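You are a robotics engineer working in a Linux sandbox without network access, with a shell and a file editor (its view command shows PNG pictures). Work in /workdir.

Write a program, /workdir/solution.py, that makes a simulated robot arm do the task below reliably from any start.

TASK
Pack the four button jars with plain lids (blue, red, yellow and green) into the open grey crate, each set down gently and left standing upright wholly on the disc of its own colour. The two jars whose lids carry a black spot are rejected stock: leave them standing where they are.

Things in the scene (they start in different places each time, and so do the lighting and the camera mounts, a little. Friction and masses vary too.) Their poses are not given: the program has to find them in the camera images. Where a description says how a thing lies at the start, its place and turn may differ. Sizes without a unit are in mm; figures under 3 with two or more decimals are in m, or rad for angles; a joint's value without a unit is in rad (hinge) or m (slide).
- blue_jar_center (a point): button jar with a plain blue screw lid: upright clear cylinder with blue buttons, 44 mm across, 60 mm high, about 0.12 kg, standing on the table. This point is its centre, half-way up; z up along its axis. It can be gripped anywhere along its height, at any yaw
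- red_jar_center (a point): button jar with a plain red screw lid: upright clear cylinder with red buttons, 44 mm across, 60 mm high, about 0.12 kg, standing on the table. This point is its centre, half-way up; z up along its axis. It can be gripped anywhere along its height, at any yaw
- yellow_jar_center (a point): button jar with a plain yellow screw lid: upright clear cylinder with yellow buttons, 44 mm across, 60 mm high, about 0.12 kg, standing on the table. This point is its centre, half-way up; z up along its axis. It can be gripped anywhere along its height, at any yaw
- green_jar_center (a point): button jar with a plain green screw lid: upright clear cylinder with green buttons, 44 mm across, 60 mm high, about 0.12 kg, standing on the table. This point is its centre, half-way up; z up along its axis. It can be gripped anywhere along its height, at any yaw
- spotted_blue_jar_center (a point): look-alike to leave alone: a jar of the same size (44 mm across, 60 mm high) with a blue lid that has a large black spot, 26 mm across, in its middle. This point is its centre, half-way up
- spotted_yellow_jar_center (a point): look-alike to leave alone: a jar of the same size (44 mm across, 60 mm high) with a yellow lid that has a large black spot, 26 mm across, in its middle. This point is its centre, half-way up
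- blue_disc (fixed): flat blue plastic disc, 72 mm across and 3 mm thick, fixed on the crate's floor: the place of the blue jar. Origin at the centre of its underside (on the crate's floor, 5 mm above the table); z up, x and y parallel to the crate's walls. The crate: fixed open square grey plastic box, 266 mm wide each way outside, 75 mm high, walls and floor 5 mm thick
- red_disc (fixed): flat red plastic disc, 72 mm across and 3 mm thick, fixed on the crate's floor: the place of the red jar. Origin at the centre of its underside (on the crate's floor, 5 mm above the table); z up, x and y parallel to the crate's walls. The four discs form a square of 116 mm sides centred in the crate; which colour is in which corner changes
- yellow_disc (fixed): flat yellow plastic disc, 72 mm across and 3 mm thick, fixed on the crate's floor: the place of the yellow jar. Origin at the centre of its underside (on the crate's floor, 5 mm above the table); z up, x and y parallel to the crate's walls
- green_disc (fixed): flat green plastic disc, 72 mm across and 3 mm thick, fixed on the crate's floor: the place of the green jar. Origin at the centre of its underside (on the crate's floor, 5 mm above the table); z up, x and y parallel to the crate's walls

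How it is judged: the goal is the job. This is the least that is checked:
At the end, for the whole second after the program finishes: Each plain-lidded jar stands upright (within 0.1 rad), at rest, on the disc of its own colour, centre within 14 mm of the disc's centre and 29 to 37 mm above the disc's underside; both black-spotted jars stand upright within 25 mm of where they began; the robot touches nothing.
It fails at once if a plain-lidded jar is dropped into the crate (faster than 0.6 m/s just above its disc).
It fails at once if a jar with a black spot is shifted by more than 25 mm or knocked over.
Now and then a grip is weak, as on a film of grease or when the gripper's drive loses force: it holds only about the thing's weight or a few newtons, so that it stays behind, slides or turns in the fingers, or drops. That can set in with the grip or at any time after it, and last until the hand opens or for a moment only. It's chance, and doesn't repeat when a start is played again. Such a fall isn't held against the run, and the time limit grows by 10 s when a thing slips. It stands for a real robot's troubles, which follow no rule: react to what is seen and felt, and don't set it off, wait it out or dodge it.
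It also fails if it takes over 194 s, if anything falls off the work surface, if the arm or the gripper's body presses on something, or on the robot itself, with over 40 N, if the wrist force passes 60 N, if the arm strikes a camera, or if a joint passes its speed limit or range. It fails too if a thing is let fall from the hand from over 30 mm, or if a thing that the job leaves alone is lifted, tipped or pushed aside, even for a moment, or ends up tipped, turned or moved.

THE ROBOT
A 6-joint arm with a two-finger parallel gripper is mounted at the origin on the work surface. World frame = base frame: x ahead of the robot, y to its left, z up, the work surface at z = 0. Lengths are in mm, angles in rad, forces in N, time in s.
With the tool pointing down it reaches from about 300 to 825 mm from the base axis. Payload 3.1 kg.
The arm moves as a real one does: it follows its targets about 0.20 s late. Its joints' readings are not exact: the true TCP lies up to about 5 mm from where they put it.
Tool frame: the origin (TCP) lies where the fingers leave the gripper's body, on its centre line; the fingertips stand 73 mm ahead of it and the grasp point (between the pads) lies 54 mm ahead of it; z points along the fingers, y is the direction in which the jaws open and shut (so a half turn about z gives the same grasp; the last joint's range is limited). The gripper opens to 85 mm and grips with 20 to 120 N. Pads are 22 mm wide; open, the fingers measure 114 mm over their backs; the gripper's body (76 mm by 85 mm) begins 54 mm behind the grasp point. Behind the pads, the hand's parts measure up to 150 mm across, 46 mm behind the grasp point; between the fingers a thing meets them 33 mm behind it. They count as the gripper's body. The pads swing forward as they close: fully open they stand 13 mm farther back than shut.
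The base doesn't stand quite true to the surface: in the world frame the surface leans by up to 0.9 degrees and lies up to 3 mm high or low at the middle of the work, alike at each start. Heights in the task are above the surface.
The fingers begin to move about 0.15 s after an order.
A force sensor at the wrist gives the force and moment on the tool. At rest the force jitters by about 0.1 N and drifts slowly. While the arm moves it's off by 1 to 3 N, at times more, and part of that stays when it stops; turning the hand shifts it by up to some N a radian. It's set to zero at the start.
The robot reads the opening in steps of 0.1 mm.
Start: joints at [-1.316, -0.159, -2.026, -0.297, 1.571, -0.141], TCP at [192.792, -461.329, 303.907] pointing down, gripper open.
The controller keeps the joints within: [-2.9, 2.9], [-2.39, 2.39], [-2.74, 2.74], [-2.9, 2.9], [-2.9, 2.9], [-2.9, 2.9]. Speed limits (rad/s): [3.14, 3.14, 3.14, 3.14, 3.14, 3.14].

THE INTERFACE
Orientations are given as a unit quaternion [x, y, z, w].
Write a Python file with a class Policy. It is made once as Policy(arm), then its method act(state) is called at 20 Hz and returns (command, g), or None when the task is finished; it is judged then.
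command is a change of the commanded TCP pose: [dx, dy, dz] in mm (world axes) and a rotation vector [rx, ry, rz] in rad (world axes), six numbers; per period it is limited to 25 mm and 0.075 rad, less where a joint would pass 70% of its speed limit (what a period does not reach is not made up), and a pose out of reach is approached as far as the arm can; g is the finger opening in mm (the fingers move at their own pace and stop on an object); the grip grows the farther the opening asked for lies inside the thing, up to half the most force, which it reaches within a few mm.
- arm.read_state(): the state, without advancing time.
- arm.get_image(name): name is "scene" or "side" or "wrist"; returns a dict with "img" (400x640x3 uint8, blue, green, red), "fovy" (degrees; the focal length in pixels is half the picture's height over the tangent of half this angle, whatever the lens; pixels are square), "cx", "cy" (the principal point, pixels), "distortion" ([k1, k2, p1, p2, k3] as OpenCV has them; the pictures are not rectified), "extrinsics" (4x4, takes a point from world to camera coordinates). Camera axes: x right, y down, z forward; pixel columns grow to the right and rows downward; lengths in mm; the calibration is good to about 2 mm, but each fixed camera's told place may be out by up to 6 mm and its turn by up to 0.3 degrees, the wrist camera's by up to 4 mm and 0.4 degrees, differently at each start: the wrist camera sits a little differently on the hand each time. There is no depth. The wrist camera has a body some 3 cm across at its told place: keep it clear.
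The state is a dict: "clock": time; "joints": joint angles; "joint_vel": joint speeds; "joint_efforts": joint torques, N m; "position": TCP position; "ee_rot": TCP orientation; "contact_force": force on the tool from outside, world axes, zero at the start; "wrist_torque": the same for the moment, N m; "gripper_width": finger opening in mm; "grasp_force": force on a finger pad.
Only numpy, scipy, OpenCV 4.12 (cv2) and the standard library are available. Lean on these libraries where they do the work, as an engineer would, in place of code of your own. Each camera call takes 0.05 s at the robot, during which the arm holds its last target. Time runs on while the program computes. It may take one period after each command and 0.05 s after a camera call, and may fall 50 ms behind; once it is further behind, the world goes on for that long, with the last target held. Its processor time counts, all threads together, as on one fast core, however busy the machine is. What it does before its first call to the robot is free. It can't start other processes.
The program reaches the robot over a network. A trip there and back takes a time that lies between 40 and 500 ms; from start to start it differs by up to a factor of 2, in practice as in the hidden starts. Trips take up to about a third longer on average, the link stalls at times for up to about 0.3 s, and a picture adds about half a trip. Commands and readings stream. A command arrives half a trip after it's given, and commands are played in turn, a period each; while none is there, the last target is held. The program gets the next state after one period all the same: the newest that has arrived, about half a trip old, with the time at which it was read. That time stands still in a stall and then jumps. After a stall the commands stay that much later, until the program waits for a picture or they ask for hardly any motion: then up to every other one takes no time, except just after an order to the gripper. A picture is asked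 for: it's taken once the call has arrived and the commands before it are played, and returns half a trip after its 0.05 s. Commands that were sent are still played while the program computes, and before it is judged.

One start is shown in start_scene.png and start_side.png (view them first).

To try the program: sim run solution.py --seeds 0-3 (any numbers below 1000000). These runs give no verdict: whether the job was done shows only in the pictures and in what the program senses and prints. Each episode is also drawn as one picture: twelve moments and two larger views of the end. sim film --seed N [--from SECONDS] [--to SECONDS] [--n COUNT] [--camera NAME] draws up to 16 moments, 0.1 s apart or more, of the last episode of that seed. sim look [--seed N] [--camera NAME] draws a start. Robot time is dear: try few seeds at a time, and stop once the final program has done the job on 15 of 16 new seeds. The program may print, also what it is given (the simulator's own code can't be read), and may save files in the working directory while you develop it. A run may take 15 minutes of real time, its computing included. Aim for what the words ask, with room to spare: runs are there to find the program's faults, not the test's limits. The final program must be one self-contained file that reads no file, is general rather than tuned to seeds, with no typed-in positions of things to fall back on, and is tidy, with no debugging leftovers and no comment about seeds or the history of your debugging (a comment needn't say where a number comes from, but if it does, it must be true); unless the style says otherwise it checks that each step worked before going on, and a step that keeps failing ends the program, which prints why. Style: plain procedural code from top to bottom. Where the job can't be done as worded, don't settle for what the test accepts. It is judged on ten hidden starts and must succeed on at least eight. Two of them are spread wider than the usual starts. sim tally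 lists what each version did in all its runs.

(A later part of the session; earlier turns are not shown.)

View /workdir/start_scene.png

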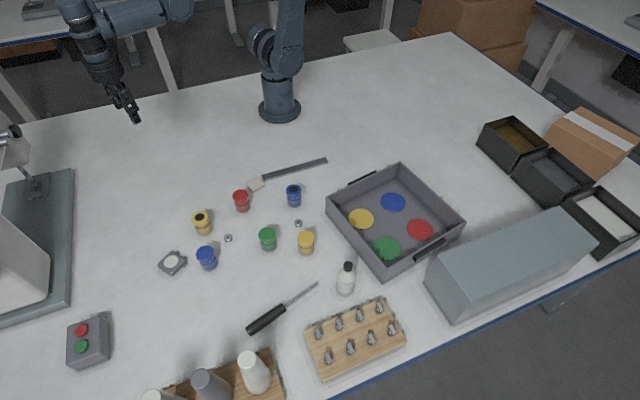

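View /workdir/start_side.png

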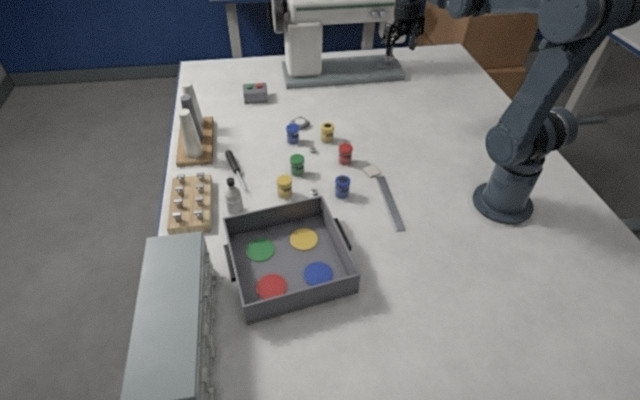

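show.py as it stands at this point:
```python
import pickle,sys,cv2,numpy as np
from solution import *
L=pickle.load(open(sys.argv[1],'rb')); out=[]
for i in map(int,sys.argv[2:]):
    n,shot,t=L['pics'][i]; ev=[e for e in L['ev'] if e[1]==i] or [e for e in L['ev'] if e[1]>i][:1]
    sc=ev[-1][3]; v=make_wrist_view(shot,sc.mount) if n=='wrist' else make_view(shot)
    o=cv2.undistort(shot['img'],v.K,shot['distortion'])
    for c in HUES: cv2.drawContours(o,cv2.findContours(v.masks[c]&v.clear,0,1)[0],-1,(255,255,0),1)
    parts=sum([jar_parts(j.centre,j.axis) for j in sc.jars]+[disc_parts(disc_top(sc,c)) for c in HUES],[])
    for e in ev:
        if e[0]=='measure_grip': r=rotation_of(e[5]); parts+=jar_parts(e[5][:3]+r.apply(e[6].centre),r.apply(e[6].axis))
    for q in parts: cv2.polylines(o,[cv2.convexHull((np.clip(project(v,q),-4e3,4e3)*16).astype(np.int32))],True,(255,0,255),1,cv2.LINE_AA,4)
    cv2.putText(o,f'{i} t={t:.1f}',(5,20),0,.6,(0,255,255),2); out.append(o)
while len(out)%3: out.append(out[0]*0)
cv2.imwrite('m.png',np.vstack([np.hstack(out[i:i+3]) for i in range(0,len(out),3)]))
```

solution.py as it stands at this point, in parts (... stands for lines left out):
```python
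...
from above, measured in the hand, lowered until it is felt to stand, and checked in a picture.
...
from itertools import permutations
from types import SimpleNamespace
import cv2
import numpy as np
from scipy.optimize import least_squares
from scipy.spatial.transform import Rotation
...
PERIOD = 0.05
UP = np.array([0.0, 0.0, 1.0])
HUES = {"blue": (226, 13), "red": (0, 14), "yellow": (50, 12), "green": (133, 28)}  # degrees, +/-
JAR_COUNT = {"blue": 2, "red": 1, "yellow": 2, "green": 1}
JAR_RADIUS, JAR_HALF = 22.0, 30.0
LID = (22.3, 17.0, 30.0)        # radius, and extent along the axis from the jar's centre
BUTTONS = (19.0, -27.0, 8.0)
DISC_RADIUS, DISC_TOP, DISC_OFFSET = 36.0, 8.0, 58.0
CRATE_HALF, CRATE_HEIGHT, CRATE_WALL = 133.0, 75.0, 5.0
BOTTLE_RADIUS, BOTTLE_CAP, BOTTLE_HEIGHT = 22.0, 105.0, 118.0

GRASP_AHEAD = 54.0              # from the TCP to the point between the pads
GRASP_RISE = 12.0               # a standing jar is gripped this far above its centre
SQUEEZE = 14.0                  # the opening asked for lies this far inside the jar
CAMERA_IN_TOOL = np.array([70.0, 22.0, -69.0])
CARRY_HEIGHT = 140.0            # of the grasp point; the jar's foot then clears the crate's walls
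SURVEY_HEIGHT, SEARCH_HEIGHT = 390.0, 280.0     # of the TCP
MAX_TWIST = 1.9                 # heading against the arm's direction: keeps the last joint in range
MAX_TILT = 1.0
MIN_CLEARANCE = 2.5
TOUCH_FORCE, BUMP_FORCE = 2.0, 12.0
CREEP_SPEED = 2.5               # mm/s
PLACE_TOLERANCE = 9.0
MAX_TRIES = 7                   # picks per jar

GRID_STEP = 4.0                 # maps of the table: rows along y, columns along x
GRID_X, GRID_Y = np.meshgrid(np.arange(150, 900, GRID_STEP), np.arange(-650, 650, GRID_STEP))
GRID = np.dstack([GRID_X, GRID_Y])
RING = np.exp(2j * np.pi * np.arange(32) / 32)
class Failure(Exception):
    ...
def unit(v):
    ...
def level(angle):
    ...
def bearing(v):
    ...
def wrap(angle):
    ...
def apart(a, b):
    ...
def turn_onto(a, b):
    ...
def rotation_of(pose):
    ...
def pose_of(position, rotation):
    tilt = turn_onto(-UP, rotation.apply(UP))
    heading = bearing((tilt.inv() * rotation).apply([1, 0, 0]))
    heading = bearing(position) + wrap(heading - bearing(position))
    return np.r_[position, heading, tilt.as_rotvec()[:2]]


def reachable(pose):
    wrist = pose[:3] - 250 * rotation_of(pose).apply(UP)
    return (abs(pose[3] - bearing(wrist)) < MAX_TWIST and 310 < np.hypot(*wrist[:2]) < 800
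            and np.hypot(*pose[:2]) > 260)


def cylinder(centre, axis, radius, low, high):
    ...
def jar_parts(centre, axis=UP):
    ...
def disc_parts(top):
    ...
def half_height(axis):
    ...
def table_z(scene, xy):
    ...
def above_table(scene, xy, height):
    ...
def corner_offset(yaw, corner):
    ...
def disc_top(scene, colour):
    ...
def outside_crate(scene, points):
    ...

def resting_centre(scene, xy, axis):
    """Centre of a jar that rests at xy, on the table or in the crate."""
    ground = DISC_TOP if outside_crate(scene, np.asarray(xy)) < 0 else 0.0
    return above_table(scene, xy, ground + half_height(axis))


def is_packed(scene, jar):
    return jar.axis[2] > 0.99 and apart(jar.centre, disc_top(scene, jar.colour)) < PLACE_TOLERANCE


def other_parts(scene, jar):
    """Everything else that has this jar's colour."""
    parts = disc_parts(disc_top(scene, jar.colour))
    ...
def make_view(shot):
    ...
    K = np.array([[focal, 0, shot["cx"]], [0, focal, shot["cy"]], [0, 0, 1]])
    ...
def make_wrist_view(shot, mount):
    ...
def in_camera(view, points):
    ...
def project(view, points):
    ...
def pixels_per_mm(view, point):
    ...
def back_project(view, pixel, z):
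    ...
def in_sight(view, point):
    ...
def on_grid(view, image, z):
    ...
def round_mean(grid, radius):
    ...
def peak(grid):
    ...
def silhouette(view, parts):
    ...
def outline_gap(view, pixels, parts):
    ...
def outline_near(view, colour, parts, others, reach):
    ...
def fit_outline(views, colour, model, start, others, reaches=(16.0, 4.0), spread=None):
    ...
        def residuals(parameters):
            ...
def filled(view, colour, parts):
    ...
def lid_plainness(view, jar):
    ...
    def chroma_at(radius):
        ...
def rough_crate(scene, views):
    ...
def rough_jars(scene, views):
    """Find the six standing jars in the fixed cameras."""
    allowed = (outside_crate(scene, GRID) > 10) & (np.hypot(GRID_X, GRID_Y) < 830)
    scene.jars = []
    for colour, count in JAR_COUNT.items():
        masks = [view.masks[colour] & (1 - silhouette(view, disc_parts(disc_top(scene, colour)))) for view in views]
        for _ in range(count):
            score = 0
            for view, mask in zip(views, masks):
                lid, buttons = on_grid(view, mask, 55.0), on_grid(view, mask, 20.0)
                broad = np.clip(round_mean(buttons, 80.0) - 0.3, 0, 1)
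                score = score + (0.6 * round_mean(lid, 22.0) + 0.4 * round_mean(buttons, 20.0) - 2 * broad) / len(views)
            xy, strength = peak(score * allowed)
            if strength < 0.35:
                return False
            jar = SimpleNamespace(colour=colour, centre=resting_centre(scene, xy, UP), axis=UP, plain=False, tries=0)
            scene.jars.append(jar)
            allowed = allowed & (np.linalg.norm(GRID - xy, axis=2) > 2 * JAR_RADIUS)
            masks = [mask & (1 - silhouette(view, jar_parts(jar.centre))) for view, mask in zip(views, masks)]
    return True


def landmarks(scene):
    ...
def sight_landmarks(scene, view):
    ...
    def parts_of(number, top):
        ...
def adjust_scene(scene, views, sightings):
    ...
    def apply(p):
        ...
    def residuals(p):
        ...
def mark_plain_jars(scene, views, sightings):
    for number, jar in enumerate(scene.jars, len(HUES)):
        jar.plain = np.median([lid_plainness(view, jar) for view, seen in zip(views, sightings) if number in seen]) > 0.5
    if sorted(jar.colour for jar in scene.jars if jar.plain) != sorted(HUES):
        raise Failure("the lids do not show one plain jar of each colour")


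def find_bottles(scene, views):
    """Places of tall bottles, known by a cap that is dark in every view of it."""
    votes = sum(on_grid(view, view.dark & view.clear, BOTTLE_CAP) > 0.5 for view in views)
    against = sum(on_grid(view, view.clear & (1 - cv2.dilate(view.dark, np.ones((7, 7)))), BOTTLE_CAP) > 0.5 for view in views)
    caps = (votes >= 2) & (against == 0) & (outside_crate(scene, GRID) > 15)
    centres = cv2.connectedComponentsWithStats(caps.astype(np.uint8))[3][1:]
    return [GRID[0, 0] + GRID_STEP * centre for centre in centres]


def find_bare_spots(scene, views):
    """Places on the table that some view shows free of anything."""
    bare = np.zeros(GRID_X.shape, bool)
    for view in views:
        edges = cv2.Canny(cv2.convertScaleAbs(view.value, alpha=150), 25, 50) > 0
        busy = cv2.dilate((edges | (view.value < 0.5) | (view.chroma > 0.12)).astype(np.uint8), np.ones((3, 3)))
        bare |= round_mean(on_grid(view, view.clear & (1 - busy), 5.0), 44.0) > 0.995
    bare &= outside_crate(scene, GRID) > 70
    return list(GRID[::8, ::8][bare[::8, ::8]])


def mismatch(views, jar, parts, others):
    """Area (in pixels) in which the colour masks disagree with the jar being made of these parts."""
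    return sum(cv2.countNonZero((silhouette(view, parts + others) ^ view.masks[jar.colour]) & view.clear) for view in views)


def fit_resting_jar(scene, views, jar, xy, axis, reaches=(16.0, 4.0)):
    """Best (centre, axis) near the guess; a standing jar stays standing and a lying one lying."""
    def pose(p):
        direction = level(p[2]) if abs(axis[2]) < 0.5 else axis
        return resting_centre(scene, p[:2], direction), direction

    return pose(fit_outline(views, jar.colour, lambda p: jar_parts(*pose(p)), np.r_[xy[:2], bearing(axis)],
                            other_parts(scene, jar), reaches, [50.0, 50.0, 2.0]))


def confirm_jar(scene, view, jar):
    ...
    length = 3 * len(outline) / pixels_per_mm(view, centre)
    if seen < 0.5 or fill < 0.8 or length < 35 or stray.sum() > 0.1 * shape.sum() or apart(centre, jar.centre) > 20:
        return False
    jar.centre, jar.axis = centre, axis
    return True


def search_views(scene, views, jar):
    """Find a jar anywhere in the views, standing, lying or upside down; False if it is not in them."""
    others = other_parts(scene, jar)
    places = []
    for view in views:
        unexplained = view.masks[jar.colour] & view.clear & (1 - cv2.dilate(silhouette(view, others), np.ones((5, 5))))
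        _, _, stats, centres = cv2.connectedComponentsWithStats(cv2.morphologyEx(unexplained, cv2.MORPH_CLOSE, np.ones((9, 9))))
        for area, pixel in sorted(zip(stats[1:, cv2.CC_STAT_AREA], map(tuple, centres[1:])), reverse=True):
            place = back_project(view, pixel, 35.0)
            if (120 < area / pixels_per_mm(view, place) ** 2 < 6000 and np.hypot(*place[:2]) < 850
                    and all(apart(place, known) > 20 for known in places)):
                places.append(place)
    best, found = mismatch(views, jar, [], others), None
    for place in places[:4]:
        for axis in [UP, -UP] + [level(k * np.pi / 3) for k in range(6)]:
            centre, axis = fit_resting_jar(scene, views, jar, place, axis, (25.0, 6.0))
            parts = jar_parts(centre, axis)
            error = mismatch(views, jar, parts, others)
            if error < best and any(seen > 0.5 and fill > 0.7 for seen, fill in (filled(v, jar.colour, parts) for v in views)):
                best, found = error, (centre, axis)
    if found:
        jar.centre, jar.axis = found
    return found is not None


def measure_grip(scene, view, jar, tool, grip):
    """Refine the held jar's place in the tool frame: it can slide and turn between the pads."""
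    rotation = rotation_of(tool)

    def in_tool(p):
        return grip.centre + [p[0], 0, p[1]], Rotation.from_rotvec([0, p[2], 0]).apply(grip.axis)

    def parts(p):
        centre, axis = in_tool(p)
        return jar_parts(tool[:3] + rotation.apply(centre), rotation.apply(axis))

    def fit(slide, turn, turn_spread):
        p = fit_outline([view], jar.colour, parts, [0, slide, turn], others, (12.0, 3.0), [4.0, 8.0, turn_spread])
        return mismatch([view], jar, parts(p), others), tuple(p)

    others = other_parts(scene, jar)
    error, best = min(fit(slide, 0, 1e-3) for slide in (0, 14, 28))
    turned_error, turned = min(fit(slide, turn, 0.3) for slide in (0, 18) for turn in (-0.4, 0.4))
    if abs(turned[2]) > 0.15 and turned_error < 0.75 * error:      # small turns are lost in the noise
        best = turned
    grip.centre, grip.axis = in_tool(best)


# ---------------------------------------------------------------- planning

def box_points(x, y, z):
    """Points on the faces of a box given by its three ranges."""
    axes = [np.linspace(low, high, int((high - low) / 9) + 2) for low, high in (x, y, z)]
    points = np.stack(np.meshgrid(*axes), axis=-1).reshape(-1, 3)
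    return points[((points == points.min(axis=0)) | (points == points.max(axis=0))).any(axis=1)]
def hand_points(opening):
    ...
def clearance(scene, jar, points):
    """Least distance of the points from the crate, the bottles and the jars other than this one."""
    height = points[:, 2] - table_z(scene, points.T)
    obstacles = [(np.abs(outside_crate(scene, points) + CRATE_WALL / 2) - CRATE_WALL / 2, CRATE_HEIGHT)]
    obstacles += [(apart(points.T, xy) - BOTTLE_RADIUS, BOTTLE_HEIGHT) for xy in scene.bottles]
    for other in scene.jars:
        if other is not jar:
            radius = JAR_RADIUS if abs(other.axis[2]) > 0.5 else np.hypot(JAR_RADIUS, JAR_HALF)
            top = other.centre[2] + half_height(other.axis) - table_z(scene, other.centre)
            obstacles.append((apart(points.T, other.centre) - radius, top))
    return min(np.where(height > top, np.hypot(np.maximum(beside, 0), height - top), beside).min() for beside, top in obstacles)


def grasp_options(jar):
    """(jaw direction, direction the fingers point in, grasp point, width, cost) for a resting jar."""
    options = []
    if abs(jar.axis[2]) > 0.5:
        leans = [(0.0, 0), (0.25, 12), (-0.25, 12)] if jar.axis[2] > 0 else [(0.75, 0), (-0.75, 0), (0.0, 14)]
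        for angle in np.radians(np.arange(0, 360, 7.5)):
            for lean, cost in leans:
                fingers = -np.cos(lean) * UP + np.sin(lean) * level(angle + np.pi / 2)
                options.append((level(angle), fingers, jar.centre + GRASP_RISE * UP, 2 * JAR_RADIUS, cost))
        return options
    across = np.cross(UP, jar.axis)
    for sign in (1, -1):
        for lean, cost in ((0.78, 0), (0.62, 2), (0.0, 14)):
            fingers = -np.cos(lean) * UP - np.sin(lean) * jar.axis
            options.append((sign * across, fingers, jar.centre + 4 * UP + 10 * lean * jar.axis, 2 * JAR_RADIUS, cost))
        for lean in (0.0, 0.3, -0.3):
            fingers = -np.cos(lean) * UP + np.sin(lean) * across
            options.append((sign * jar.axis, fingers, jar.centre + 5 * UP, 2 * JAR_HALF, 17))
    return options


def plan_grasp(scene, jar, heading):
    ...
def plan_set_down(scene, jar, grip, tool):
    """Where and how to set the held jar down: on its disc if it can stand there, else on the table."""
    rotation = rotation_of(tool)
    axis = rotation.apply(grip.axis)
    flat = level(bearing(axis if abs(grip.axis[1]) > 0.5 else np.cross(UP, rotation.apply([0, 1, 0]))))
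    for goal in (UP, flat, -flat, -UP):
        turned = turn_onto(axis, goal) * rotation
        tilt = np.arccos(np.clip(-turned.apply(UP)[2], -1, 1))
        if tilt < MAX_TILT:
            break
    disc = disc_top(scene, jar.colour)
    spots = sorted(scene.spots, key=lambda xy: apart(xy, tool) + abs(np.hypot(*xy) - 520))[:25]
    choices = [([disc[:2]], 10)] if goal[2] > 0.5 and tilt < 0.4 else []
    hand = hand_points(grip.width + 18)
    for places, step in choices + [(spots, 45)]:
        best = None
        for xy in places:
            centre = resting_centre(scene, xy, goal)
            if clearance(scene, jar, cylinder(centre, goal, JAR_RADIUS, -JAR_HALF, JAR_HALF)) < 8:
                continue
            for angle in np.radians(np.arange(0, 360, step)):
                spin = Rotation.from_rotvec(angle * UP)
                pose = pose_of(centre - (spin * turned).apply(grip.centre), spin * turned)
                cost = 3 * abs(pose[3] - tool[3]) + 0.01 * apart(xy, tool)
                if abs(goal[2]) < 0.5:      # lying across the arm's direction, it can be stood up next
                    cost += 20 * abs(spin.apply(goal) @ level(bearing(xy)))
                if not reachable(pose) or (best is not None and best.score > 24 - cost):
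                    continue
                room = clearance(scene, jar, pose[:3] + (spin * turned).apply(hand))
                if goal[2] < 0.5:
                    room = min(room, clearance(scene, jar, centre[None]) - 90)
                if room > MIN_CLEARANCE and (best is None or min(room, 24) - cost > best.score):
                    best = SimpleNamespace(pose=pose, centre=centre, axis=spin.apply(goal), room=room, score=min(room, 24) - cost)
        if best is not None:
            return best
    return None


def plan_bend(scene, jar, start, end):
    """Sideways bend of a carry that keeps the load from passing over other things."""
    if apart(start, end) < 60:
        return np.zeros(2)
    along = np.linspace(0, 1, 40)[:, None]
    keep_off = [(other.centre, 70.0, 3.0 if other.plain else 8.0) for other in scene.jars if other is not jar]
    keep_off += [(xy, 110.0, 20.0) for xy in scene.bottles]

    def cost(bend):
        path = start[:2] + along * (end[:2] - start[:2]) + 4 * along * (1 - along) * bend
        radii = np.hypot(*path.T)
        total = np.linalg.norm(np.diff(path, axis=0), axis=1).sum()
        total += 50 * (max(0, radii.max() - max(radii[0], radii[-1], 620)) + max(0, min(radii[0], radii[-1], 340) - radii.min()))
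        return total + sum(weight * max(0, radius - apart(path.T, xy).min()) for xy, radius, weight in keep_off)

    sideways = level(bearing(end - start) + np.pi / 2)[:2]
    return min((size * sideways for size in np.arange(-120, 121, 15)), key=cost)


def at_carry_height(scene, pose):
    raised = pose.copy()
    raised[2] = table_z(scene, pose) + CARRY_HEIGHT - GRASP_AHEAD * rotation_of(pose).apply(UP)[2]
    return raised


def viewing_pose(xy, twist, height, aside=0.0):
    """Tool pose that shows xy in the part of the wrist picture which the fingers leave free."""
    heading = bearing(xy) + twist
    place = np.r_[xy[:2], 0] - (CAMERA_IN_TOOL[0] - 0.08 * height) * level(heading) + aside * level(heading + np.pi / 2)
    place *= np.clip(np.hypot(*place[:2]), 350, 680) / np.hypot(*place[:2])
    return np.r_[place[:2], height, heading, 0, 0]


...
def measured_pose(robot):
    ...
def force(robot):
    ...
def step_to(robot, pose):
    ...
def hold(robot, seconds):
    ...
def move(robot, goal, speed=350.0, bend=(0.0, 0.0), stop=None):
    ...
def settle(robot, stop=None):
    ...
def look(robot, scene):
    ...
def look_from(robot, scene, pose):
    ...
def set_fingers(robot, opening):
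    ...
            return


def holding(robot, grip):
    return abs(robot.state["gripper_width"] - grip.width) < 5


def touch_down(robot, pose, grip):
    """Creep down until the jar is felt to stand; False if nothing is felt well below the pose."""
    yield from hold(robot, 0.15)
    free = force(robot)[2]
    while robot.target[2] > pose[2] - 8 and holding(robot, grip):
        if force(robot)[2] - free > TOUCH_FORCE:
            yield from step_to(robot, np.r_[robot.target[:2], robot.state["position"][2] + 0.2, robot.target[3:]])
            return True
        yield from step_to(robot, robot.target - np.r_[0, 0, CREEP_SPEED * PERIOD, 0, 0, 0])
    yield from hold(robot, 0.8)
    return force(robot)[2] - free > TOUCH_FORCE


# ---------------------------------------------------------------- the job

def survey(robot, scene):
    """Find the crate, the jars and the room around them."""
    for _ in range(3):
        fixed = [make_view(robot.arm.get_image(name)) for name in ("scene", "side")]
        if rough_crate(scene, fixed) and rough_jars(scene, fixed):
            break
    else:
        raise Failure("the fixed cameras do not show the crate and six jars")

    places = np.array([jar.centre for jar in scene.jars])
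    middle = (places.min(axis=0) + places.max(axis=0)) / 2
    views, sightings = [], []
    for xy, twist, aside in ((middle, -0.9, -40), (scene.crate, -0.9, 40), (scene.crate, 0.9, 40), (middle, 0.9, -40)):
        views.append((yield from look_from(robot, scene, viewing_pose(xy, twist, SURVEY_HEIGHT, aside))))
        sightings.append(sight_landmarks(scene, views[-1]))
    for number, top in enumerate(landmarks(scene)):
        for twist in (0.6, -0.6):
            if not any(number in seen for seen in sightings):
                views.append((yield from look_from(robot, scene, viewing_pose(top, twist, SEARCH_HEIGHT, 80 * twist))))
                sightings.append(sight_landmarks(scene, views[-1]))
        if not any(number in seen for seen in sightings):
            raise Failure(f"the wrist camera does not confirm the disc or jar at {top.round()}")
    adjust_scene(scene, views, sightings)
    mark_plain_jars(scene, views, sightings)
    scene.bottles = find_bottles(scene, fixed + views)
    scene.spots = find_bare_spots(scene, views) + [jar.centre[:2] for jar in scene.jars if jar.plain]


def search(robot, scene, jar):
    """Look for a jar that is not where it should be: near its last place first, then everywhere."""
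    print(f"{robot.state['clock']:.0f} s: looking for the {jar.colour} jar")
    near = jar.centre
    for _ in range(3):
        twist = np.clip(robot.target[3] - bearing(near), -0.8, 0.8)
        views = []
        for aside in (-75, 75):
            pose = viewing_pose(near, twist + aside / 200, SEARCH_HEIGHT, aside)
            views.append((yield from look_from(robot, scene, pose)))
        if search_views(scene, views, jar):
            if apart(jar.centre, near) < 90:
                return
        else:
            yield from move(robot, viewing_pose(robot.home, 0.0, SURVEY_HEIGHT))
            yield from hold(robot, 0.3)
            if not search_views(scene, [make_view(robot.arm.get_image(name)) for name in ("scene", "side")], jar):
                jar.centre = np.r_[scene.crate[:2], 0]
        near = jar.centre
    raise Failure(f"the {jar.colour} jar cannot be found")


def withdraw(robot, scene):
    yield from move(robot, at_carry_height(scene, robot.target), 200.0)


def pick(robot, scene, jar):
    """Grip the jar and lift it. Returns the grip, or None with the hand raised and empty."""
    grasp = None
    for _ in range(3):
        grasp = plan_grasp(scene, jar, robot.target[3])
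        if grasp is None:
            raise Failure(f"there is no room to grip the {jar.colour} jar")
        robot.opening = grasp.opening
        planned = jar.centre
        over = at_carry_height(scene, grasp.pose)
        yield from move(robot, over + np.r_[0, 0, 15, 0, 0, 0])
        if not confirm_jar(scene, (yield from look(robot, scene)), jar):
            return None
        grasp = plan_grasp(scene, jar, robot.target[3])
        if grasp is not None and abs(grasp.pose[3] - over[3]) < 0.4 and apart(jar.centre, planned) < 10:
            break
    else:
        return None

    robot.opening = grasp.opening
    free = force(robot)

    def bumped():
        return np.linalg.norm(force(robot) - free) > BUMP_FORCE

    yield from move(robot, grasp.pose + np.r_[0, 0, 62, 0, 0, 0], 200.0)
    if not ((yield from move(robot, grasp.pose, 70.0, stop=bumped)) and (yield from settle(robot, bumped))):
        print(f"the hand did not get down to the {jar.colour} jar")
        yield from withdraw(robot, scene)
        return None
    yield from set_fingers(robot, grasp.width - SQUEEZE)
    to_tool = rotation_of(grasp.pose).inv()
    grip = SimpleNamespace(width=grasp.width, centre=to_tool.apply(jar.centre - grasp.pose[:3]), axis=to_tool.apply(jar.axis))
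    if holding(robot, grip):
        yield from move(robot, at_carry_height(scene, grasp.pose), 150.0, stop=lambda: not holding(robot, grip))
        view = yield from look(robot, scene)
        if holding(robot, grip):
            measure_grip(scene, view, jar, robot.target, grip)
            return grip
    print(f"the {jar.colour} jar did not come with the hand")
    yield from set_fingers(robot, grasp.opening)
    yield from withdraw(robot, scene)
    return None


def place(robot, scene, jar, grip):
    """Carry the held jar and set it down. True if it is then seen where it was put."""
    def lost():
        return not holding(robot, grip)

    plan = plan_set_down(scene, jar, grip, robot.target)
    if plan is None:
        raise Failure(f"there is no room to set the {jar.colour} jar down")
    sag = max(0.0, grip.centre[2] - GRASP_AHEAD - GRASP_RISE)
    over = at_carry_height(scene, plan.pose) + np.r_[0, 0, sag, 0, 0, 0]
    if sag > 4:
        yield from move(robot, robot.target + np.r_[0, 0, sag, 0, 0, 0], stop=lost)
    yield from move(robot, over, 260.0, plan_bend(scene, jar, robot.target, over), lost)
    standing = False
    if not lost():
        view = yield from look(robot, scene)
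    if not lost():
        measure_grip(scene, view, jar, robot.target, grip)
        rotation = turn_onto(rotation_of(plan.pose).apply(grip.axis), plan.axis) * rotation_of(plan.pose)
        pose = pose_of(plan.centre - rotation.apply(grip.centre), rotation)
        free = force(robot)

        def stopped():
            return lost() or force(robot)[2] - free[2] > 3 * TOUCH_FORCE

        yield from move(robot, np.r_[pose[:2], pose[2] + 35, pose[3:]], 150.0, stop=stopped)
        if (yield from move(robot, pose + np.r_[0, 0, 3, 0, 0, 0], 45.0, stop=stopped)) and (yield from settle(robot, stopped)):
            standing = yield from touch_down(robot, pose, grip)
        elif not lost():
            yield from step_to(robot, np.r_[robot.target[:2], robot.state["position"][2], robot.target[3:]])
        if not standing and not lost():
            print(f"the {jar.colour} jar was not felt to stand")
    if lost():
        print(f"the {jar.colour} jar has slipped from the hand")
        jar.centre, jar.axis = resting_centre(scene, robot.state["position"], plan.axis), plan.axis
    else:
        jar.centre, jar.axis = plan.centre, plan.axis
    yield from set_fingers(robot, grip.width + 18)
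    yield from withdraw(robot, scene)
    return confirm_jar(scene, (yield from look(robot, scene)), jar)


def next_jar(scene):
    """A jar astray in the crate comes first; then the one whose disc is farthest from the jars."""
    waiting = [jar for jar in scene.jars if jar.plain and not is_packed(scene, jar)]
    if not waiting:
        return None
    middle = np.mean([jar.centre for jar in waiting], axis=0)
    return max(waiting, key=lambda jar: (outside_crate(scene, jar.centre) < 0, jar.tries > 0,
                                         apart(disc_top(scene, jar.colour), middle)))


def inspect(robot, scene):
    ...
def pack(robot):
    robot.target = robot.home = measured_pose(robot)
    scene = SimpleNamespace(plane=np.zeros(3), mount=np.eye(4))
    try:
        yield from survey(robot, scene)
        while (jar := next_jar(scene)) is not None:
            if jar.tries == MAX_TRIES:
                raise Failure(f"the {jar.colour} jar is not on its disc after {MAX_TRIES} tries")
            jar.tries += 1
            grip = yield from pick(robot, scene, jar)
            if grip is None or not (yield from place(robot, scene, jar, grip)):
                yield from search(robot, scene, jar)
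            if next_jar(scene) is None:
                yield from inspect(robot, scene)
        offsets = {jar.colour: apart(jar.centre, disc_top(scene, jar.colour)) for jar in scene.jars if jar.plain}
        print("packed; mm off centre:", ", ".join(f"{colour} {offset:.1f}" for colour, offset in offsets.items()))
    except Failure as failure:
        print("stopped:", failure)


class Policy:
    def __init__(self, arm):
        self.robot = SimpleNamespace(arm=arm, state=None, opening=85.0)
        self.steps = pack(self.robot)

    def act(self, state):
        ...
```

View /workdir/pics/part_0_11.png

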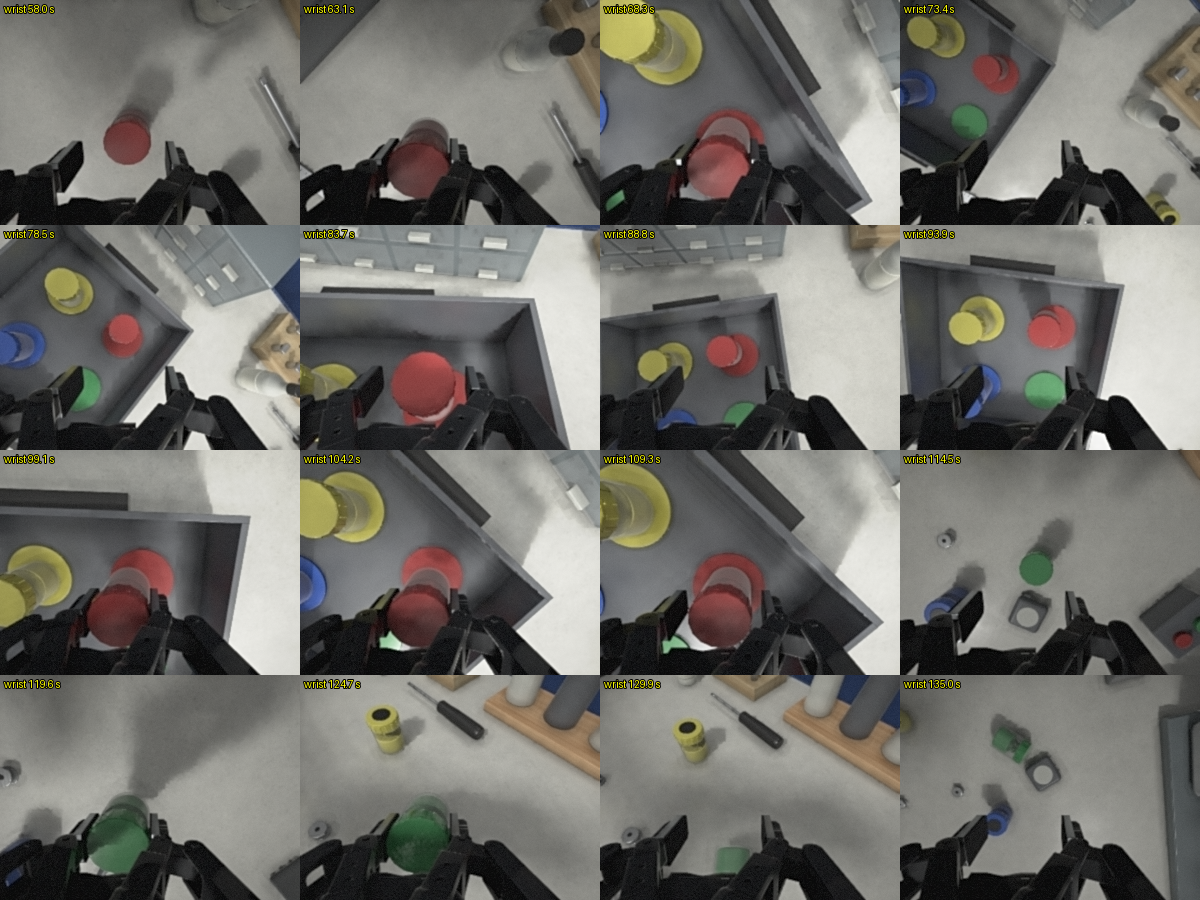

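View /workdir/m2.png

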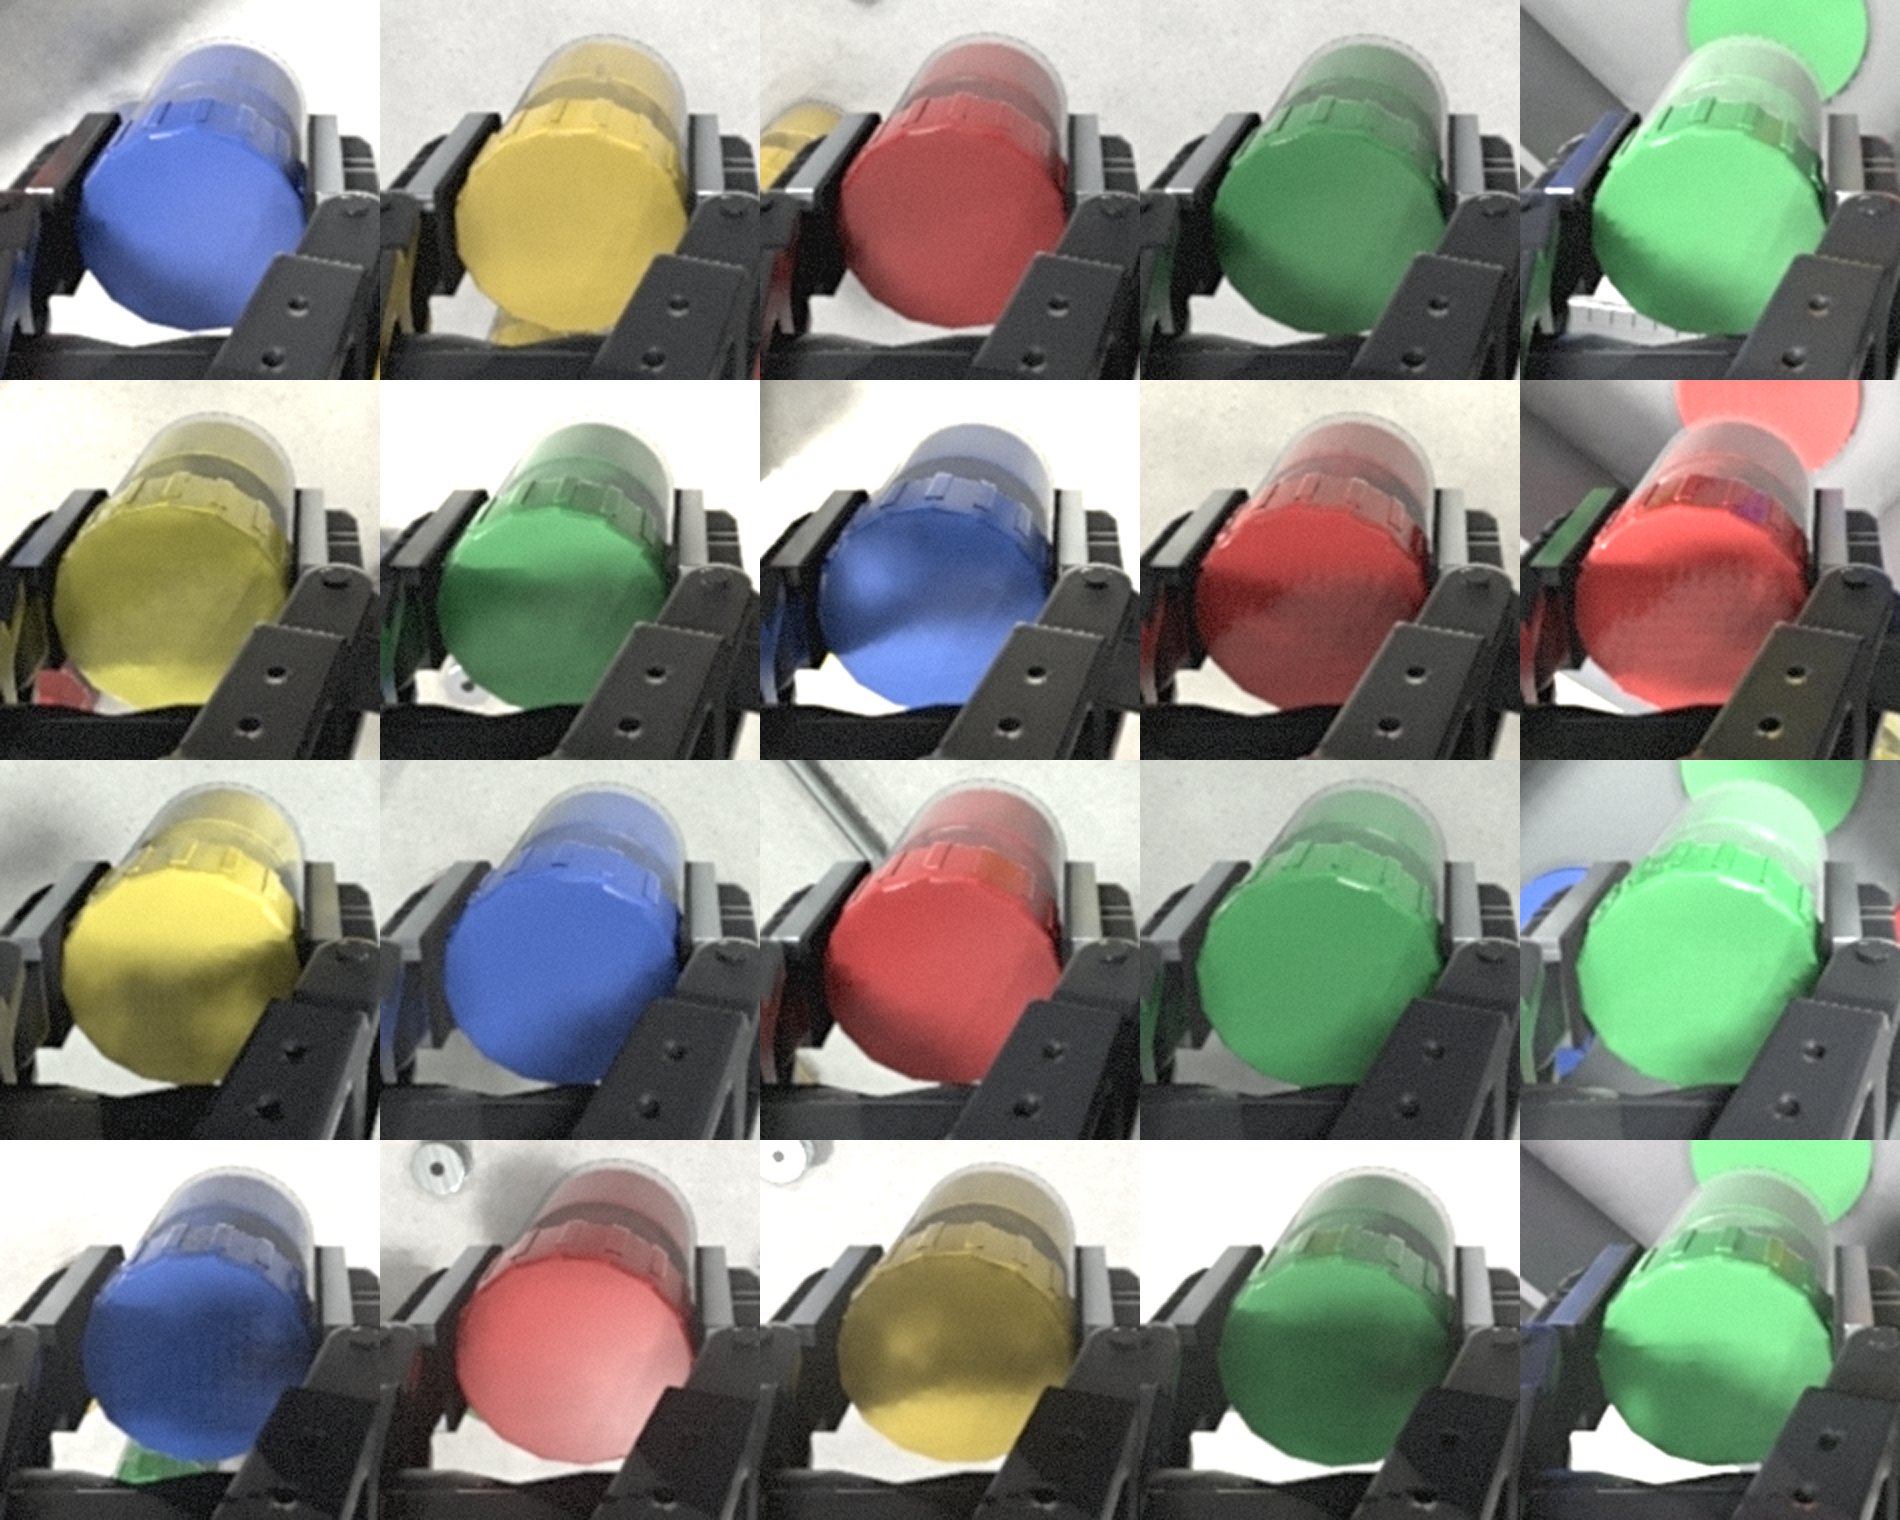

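```bash
cd /workdir; python3 - <<'E'
s=open('solution.py').read()
def cut(a,b,new):
    global s
    i=s.index(a); j=s.index(b,i); s=s[:i]+new+s[j:]
def rep(a,b):
    global s
    assert s.count(a)==1,(a,s.count(a)); s=s.replace(a,b)

cut("def find_bottles","def find_bare_spots",'''def find_bottles(scene, views):
    """Places of tall bottles, known by a small cap that is dark in every view of it."""
    votes = against = 0
    for view in views:
        dark = ((view.value < 0.5) & (view.chroma < 0.1)).astype(np.uint8)
        votes += on_grid(view, dark & view.clear, BOTTLE_CAP) > 0.5
        against += on_grid(view, view.clear & (1 - cv2.dilate(dark, np.ones((9, 9)))), BOTTLE_CAP) > 0.5
    caps = (votes >= 3) & (against == 0) & (outside_crate(scene, GRID) > 10)
    _, _, stats, centres = cv2.connectedComponentsWithStats(caps.astype(np.uint8))
    return [GRID[0, 0] + GRID_STEP * centre for centre, area in zip(centres[1:], stats[1:, cv2.CC_STAT_AREA]) if 3 < area < 80]


''')
cut("def mismatch","def fit_resting_jar",'''def mismatch(views, colour, parts, others):
    """Area (pixels) in which the masks disagree with a jar's parts. Behind glass, the buttons may look pale."""
    area = 0.0
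    for view in views:
        lid, buttons, rest = silhouette(view, parts[:1]), silhouette(view, parts[1:]), silhouette(view, others)
        with_colour, without = view.masks[colour] & view.clear, (1 - view.masks[colour]) & view.clear
        area += cv2.countNonZero(with_colour & (1 - (lid | buttons | rest))) + cv2.countNonZero(without & lid)
        area += 0.4 * cv2.countNonZero(without & buttons & (1 - lid))
    return area


''')
cut("def search_views","# ---------------------------------------------------------------- planning",'''def search_views(scene, views, jar):
    """Find a jar anywhere in the views, standing or lying; False if it is not in them."""
    others = other_parts(scene, jar)
    places = [jar.centre]
    for view in views:
        unexplained = view.masks[jar.colour] & view.clear & (1 - cv2.dilate(silhouette(view, others), np.ones((5, 5))))
        _, _, stats, centres = cv2.connectedComponentsWithStats(cv2.morphologyEx(unexplained, cv2.MORPH_CLOSE, np.ones((9, 9))))
        for area, pixel in sorted(zip(stats[1:, cv2.CC_STAT_AREA], map(tuple, centres[1:])), reverse=True)[:3]:
            place = back_project(view, pixel, 35.0)
            if (120 < area / pixels_per_mm(view, place) ** 2 < 6000 and np.hypot(*place[:2]) < 850
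                    and all(apart(place, known) > 15 for known in places)):
                places.append(place)
    best, found = mismatch(views, jar.colour, [], others) - 100, None
    for place in places:
        for guess in [UP] + [level(k * np.pi / 3) for k in range(6)]:
            centre, axis = fit_resting_jar(scene, views, jar, place, guess, (25.0, 6.0))
            parts = jar_parts(centre, axis)
            error = mismatch(views, jar.colour, parts, others)
            if error < best and any(seen > 0.5 and fill > 0.7 for seen, fill in (filled(v, jar.colour, parts[:1]) for v in views)):
                best, found = error, (centre, axis)
    if found:
        jar.centre, jar.axis = found
    return found is not None


def measure_slide(scene, view, jar, tool, grip):
    """How far the held jar has slid down between the pads."""
    rotation = rotation_of(tool)
    centre, axis = tool[:3] + rotation.apply(grip.centre), rotation.apply(grip.axis)
    others = other_parts(scene, jar)
    slide = min(range(0, 36, 2), key=lambda s: mismatch([view], jar.colour, jar_parts(centre - s * UP, axis), others))
    return slide if slide > 4 else 0


''')
rep('''    if abs(jar.axis[2]) > 0.5:
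        leans = [(0.0, 0), (0.25, 12), (-0.25, 12)] if jar.axis[2] > 0 else [(0.75, 0), (-0.75, 0), (0.0, 14)]
''','''    if is_standing(jar):
''')
rep("for lean, cost in leans:","for lean, cost in ((0.0, 0), (0.25, 12), (-0.25, 12)):")
rep("for goal in (UP, flat, -flat, -UP):","for goal in (UP, flat, -flat):")
rep("abs(other.axis[2]) > 0.5","is_standing(other)")
rep('''def is_packed(scene, jar):
    return jar.axis[2] > 0.99 and''','''def is_standing(jar):
    return jar.axis[2] > 0.5


def is_packed(scene, jar):
    return is_standing(jar) and''')
rep("level(p[2]) if abs(axis[2]) < 0.5 else axis","UP if axis[2] > 0.5 else level(p[2])")
rep("if abs(goal[2]) < 0.5: ","if goal[2] < 0.5: ")
rep("axis=UP, plain=False, tries=0)","axis=UP, plain=False,\n                                  tries=0, searched=False)")
rep("CREEP_SPEED = 2.5               # mm/s","FIRM_GRIP = 15.0                # pad force\nLOWER_SPEED, CREEP_SPEED = 14.0, 2.5    # mm/s, over the last 30 and the last 4 mm of a set-down")
cut("def touch_down","# ---------------------------------------------------------------- the job",'''def touch_down(robot, grip, expected, lowest):
    """Lower the jar until it is felt to stand, creeping from just above the expected TCP height."""
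    free = force(robot)[2]
    waited = 0.0
    while holding(robot, grip) and waited < 1.0:
        if force(robot)[2] - free > TOUCH_FORCE:
            yield from step_to(robot, np.r_[robot.target[:2], robot.state["position"][2] + 0.2, robot.target[3:]])
            return True
        speed = LOWER_SPEED if robot.target[2] > expected + 4 else CREEP_SPEED
        if robot.target[2] < lowest:
            speed, waited = 0.0, waited + PERIOD
        yield from step_to(robot, raised(robot.target, -speed * PERIOD))
    return False


''')
cut("def at_carry_height","def viewing_pose",'''def at_carry_height(scene, pose):
    height = table_z(scene, pose) + CARRY_HEIGHT - GRASP_AHEAD * rotation_of(pose).apply(UP)[2]
    return raised(pose, height - pose[2])


''')
rep("def reachable(pose):","def raised(pose, height):\n    return pose + np.array([0, 0, height, 0, 0, 0])\n\n\ndef reachable(pose):")
rep("        for aside in (-75, 75):\n            pose = viewing_pose(near, twist + aside / 200,","        for aside in (-115, 115):\n            pose = viewing_pose(near, twist + aside / 400,")
rep("            if apart(jar.centre, near) < 90:\n","            if apart(jar.centre, near) < 90:\n                jar.searched = True\n")
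cut("def withdraw","def next_jar",'''def withdraw(robot, scene):
    yield from move(robot, raised(at_carry_height(scene, robot.target), 10), 200.0)


def hover(robot, scene, jar):
    """Go above the jar and plan its grasp from a close picture; None if it is not seen there."""
    for _ in range(3):
        grasp = plan_grasp(scene, jar, robot.target[3])
        if grasp is None:
            raise Failure(f"there is no room to grip the {jar.colour} jar")
        robot.opening = grasp.opening
        over = raised(at_carry_height(scene, grasp.pose), 15)
        yield from move(robot, over, bend=plan_bend(scene, robot.target, over, []))
        seen = confirm_jar(scene, (yield from look(robot, scene)), jar)
        if not seen and not (jar.searched and is_standing(jar)):       # glare can hide a lid that was just found
            return None
        grasp = plan_grasp(scene, jar, robot.target[3])
        if grasp is not None and np.abs(grasp.pose[3:] - over[3:]).max() < 0.4 and apart(grasp.pose, over) < 15:
            return grasp
    return None


def pick(robot, scene, jar):
    """Grip the jar and lift it. Returns the grip, or None with the hand empty."""
    grasp = yield from hover(robot, scene, jar)
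    jar.searched = False
    if grasp is None:
        return None
    robot.opening = grasp.opening
    to_tool = rotation_of(grasp.pose).inv()
    grip = SimpleNamespace(width=grasp.width, centre=to_tool.apply(jar.centre - grasp.pose[:3]), axis=to_tool.apply(jar.axis))
    free = force(robot)

    def bumped():
        return np.linalg.norm(force(robot) - free) > BUMP_FORCE

    yield from move(robot, raised(grasp.pose, 62), 200.0)
    if (yield from move(robot, grasp.pose, 70.0, stop=bumped)) and (yield from settle(robot, bumped)):
        yield from set_fingers(robot, grasp.width - SQUEEZE)
        if holding(robot, grip) and robot.state["grasp_force"] > FIRM_GRIP:
            yield from move(robot, at_carry_height(scene, grasp.pose), 150.0, stop=lambda: not holding(robot, grip))
            view = yield from look(robot, scene)
            if holding(robot, grip):
                grip.slide = measure_slide(scene, view, jar, robot.target, grip)
                return grip
        report(robot, f"the grip did not hold the {jar.colour} jar")
        yield from set_fingers(robot, grasp.opening)
    else:
        report(robot, f"the hand did not get down to the {jar.colour} jar")
    yield from withdraw(robot, scene)
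    return None


def place(robot, scene, jar, grip):
    """Carry the held jar and set it down. True if it is then seen where it was put."""
    def lost():
        return not holding(robot, grip)

    plan = plan_set_down(scene, jar, grip, robot.target)
    if plan is None:
        raise Failure(f"there is no room to set the {jar.colour} jar down")
    over = raised(at_carry_height(scene, plan.pose), grip.slide)
    if grip.slide:
        yield from move(robot, raised(robot.target, grip.slide), stop=lost)
    bend = plan_bend(scene, robot.target, over, [other for other in scene.jars if other is not jar])
    yield from move(robot, over, 260.0, bend, lost)
    yield from move(robot, raised(plan.pose, max(30, grip.slide + 10)), 110.0, stop=lost)
    if not lost():
        view = yield from look(robot, scene)
        grip.slide = measure_slide(scene, view, jar, robot.target, grip)
        if not (yield from touch_down(robot, grip, plan.pose[2] + grip.slide, plan.pose[2] - 9)) and not lost():
            report(robot, f"the {jar.colour} jar is down but gives way in the fingers")

    dropped = lost()
    jar.centre, jar.axis = plan.centre, plan.axis
    if dropped:
        report(robot, f"the {jar.colour} jar has slipped from the hand")
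        jar.centre = resting_centre(scene, robot.state["position"], jar.axis)
    else:
        yield from set_fingers(robot, grip.width + 18)
    yield from withdraw(robot, scene)
    return not dropped and confirm_jar(scene, (yield from look(robot, scene)), jar)


''')
rep('''def plan_bend(scene, jar, start, end):
    """Sideways bend of a carry that keeps the load from passing over other things."""''','''def plan_bend(scene, start, end, jars):
    """Sideways bend of a move that keeps it from passing over the bottles and these jars."""''')
rep("[(other.centre, 70.0, 3.0 if other.plain else 8.0) for other in scene.jars if other is not jar]","[(jar.centre, 70.0, 3.0 if jar.plain else 8.0) for jar in jars]")
rep('''    print(f"{robot.state['clock']:.0f} s: looking for the {jar.colour} jar")
''','''    report(robot, f"looking for the {jar.colour} jar")
    robot.opening = FULLY_OPEN
''')
rep("opening=85.0","opening=FULLY_OPEN")
rep("GRASP_AHEAD = 54.0 ","FULLY_OPEN = 85.0\nGRASP_AHEAD = 54.0 ")
rep("def survey(robot, scene):",'''def report(robot, text):
    print(f"{robot.state['clock']:.0f} s: {text}")


def survey(robot, scene):''')
rep('print("packed; mm off centre:", ','report(robot, "packed; mm off centre: " + ')
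rep('print("stopped:", failure)','report(robot, f"stopped: {failure}")')
open('solution.py','w').write(s)

s=open('wrap.txt').read()
s=s.replace("_cp(a[4]) if name=='measure_grip' else r","(_cp(a[4]),r) if name=='measure_slide' else r")
cut("_wrap('measure_grip'","_wrap('plan_grasp'","_wrap('measure_slide',lambda a,r:(r,round(RB[0].state['gripper_width'],1),round(RB[0].state['grasp_force'],1)))\n")
cut("def touch_down","class _Arm","def touch_down(robot,grip,e,l):\n    r=yield from _td(robot,grip,e,l); _say('touch',r,round(robot.target[2]-e,1),force(robot)); return r\n")
s=s.replace("        if r is None:","        if st['clock']>192: r=None\n        if r is None:")
open('wrap.txt','w').write(s)
s=open('show.py').read()
s=s.replace("        if e[0]=='measure_grip': r=rotation_of(e[5]); parts+=jar_parts(e[5][:3]+r.apply(e[6].centre),r.apply(e[6].axis))","        if e[0]=='measure_slide': r=rotation_of(e[5]); parts+=jar_parts(e[5][:3]+r.apply(e[6][0].centre)-e[6][1]*UP,r.apply(e[6][0].axis))")
open('show.py','w').write(s)
E
cat > t3.py <<'E'
import pickle,glob,time,numpy as np
from solution import *
np.set_printoptions(precision=1,suppress=True,linewidth=170)
for f in sorted(glob.glob('d/run*')):
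    L=pickle.load(open(f,'rb')); sc=L['ev'][0][3]
    vs=[make_view(p[1]) for p in L['pics'][:2]]+[make_wrist_view(p[1],sc.mount) for p in L['pics'][2:6]]
    print(f,find_bottles(sc,vs),len(find_bare_spots(sc,vs[2:])))
    o=[]
    for e in L['ev']:
        if e[0]=='measure_grip':
            sc=e[2]; jar=sc.jars[e[4][0]]; v=make_wrist_view(L['pics'][e[1]][1],sc.mount)
            r=rotation_of(e[5]); c=e[5][:3]+r.apply([0,0,66]); ot=other_parts(sc,jar)
            o.append(min(range(-10,36,1),key=lambda s:mismatch([v],jar.colour,jar_parts(c-s*UP,UP),ot)))
    print(o)
E
python3 t3.py
```

```text
d/run_21765847.pkl [array([748.8, -69.8])] 163
[2, 0, 1, 2, 3, 2, 1, 0]
d/run_21882562.pkl [array([732.9, -92.9])] 183
[0, 0, 1, 0, 1, 0, 0, 0]
d/run_21894078.pkl [array([701.5, -55.9])] 186
[1, 0, 1, 1, 2, 1, 0, -3]
d/run_21902583.pkl [array([745.8, -82.6])] 173
[2, 0, 1, 1, 1, 1, 0, 0]
```

```bash
cd /workdir; mkdir -p d/old; mv d/run* d/old; cat > r.sh <<'E'
#!/bin/bash
# r.sh seeds [extra]
cat solution.py wrap.txt $2 > dev.py; sim run dev.py --seeds $1 | sed 's/array//g;s/np.float64//g' | cut -c1-170 > last.txt; grep -v -e plan_grasp -e 'plan_set_down' -e "confirm_jar.*True.*(\[0., 0., 1.\])" -e drawn last.txt
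E
chmod +x r.sh; ./r.sh 11,14,15,16
```

```text
seed 11: ran (117.93 s, 0.42 s of it while the program computed)
  peaks (forces smoothed over 0.04 s; joint_speed as a share of its limit): {'wrist_N': 9.9, 'joint_speed': 0.4}
  printed:
    [14.6] adjust_scene 5 (([2.18, 0.91, 1.26]), ([-2.65, -0.61, -0.63]), ([566.62, 237.38,   0.1 ]), [5, 5, 4, 5])
    [14.6] find_bottles 5 [([759.56, -54.89])]
    23 s: the grip did not hold the yellow jar
    24 s: looking for the yellow jar
    [29.0] search_views 9 ('yellow', True, ([499.71, -33.99,  27.57]), ([0., 0., 1.]))
    [36.9] measure_slide 11 (0, 42.9, 60.9)
    [41.1] measure_slide 12 (0, 42.9, 61.0)
    [45.8] touch True -1.3 [0.73 1.92 1.69]
    [57.8] measure_slide 15 (0, 42.8, 61.2)
    [62.7] measure_slide 16 (0, 42.8, 61.0)
    [66.8] touch True 0.2 [0.83 2.07 1.99]
    [78.4] measure_slide 19 (0, 42.8, 61.1)
    [82.3] measure_slide 20 (0, 42.8, 61.0)
    [86.5] touch True -0.1 [0.77 2.19 2.05]
    [98.8] measure_slide 23 (0, 42.8, 61.2)
    [104.5] measure_slide 24 (0, 42.8, 61.0)
    [108.5] touch True 0.7 [0.35 2.17 3.34]
    [113.8] confirm_jar 26 ('blue', False, ([503.64, 290.56,  33.51]), ([0., 0., 1.]), (1.2))
    116 s: packed; mm off centre: blue 1.3, red 2.4, yellow 2.7, green 0.5
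    d/run_22266754.pkl
seed 14: ran (112.05 s, 0.24 s of it while the program computed)
  peaks (forces smoothed over 0.04 s; joint_speed as a share of its limit): {'wrist_N': 10.45, 'joint_speed': 0.42}
  printed:
    [15.2] adjust_scene 5 (([ 0.27, -0.3 ,  0.33]), ([-1.11, -0.42, -0.08]), ([474.6 , 203.84,   0.14]), [5, 4, 4, 6])
    [15.2] find_bottles 5 [([ 702., -102.])]
    [23.9] measure_slide 7 (0, 42.8, 60.9)
    [29.8] measure_slide 8 (0, 42.8, 60.9)
    [34.2] touch True -0.5 [-0.    0.17  2.02]
    [47.2] measure_slide 11 (0, 42.9, 60.9)
    [53.3] measure_slide 12 (0, 42.9, 60.8)
    [59.3] touch True -4.3 [0.02 0.11 1.44]
    [71.3] measure_slide 15 (0, 42.8, 61.0)
    [75.3] measure_slide 16 (0, 42.8, 61.1)
    [79.2] touch True 0.8 [-0.6  -0.49  2.08]
    [91.7] measure_slide 19 (0, 43.5, 16.0)
    [96.4] measure_slide 20 (0, 43.5, 16.2)
    [101.8] touch True -2.9 [-0.07 -0.62  1.45]
    [107.6] confirm_jar 22 ('red', False, ([527.18, 270.93,  36.55]), ([0., 0., 1.]), (3.5))
    110 s: packed; mm off centre: blue 0.6, red 1.7, yellow 1.2, green 1.7
    d/run_22255848.pkl
seed 15: ran (111.0 s, 0.29 s of it while the program computed)
  peaks (forces smoothed over 0.04 s; joint_speed as a share of its limit): {'wrist_N': 10.5, 'joint_speed': 0.41}
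  printed:
    [15.3] adjust_scene 5 (([-3.45, -0.66,  0.11]), ([-0.66, -0.26, -0.46]), ([544.19, 228.8 ,   1.38]), [5, 4, 4, 6])
    [15.3] find_bottles 5 [([731.14, -68.57])]
    [24.1] measure_slide 7 (0, 42.8, 60.9)
    [30.9] measure_slide 8 (0, 42.8, 60.9)
    [35.4] touch True -0.3 [-3.32 -1.41  1.71]
    [47.8] measure_slide 11 (0, 42.8, 60.9)
    [52.1] measure_slide 12 (0, 42.8, 61.0)
    [57.1] touch True -1.4 [-3.66 -1.66  2.26]
    [69.7] measure_slide 15 (0, 42.8, 61.1)
    [74.2] measure_slide 16 (0, 42.8, 61.0)
    [78.1] touch True 1.1 [-3.64 -1.61  2.32]
    [90.5] measure_slide 19 (0, 42.8, 61.2)
    [95.2] measure_slide 20 (0, 42.8, 61.1)
    [100.3] touch True -1.9 [-3.68 -1.4   2.01]
    [106.4] confirm_jar 22 ('green', False, ([499.74, 297.33,  35.97]), ([0., 0., 1.]), (1.8))
    109 s: packed; mm off centre: blue 1.1, red 1.1, yellow 0.4, green 2.5
    d/run_22253645.pkl
seed 16: ran (104.27 s, 0.28 s of it while the program computed)
  peaks (forces smoothed over 0.04 s; joint_speed as a share of its limit): {'wrist_N': 9.07, 'joint_speed': 0.41}
  printed:
    [14.9] adjust_scene 5 (([ 0.19,  0.51, -0.11]), ([ 0.44, -1.14, -0.73]), ([540.49, 237.5 ,   1.51]), [5, 5, 5, 6])
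    [14.9] find_bottles 5 [([ 546.8, -647.6]), ([744. , -81.5])]
    [23.6] measure_slide 7 (0, 42.8, 61.2)
    [27.9] measure_slide 8 (0, 42.8, 61.1)
    [32.3] touch True -0.5 [2.08 4.06 2.17]
    [44.3] measure_slide 11 (0, 42.8, 61.2)
    [48.7] measure_slide 12 (0, 42.8, 61.1)
    [52.7] touch True 0.6 [2.08 3.94 2.01]
    [65.3] measure_slide 15 (0, 42.5, 61.8)
    [69.8] measure_slide 16 (0, 42.5, 61.9)
    [72.7] touch True 3.7 [1.64 4.67 2.59]
    [85.1] measure_slide 19 (0, 43.5, 16.1)
    [89.8] measure_slide 20 (0, 43.5, 16.4)
    [94.3] touch True -0.6 [2.27 4.6  1.39]
    [99.8] confirm_jar 22 ('yellow', False, ([487.29, 299.75,  36.39]), ([0., 0., 1.]), (1.6))
    102 s: packed; mm off centre: blue 2.1, red 0.3, yellow 1.2, green 1.5
    d/run_22251874.pkl
4 run
```

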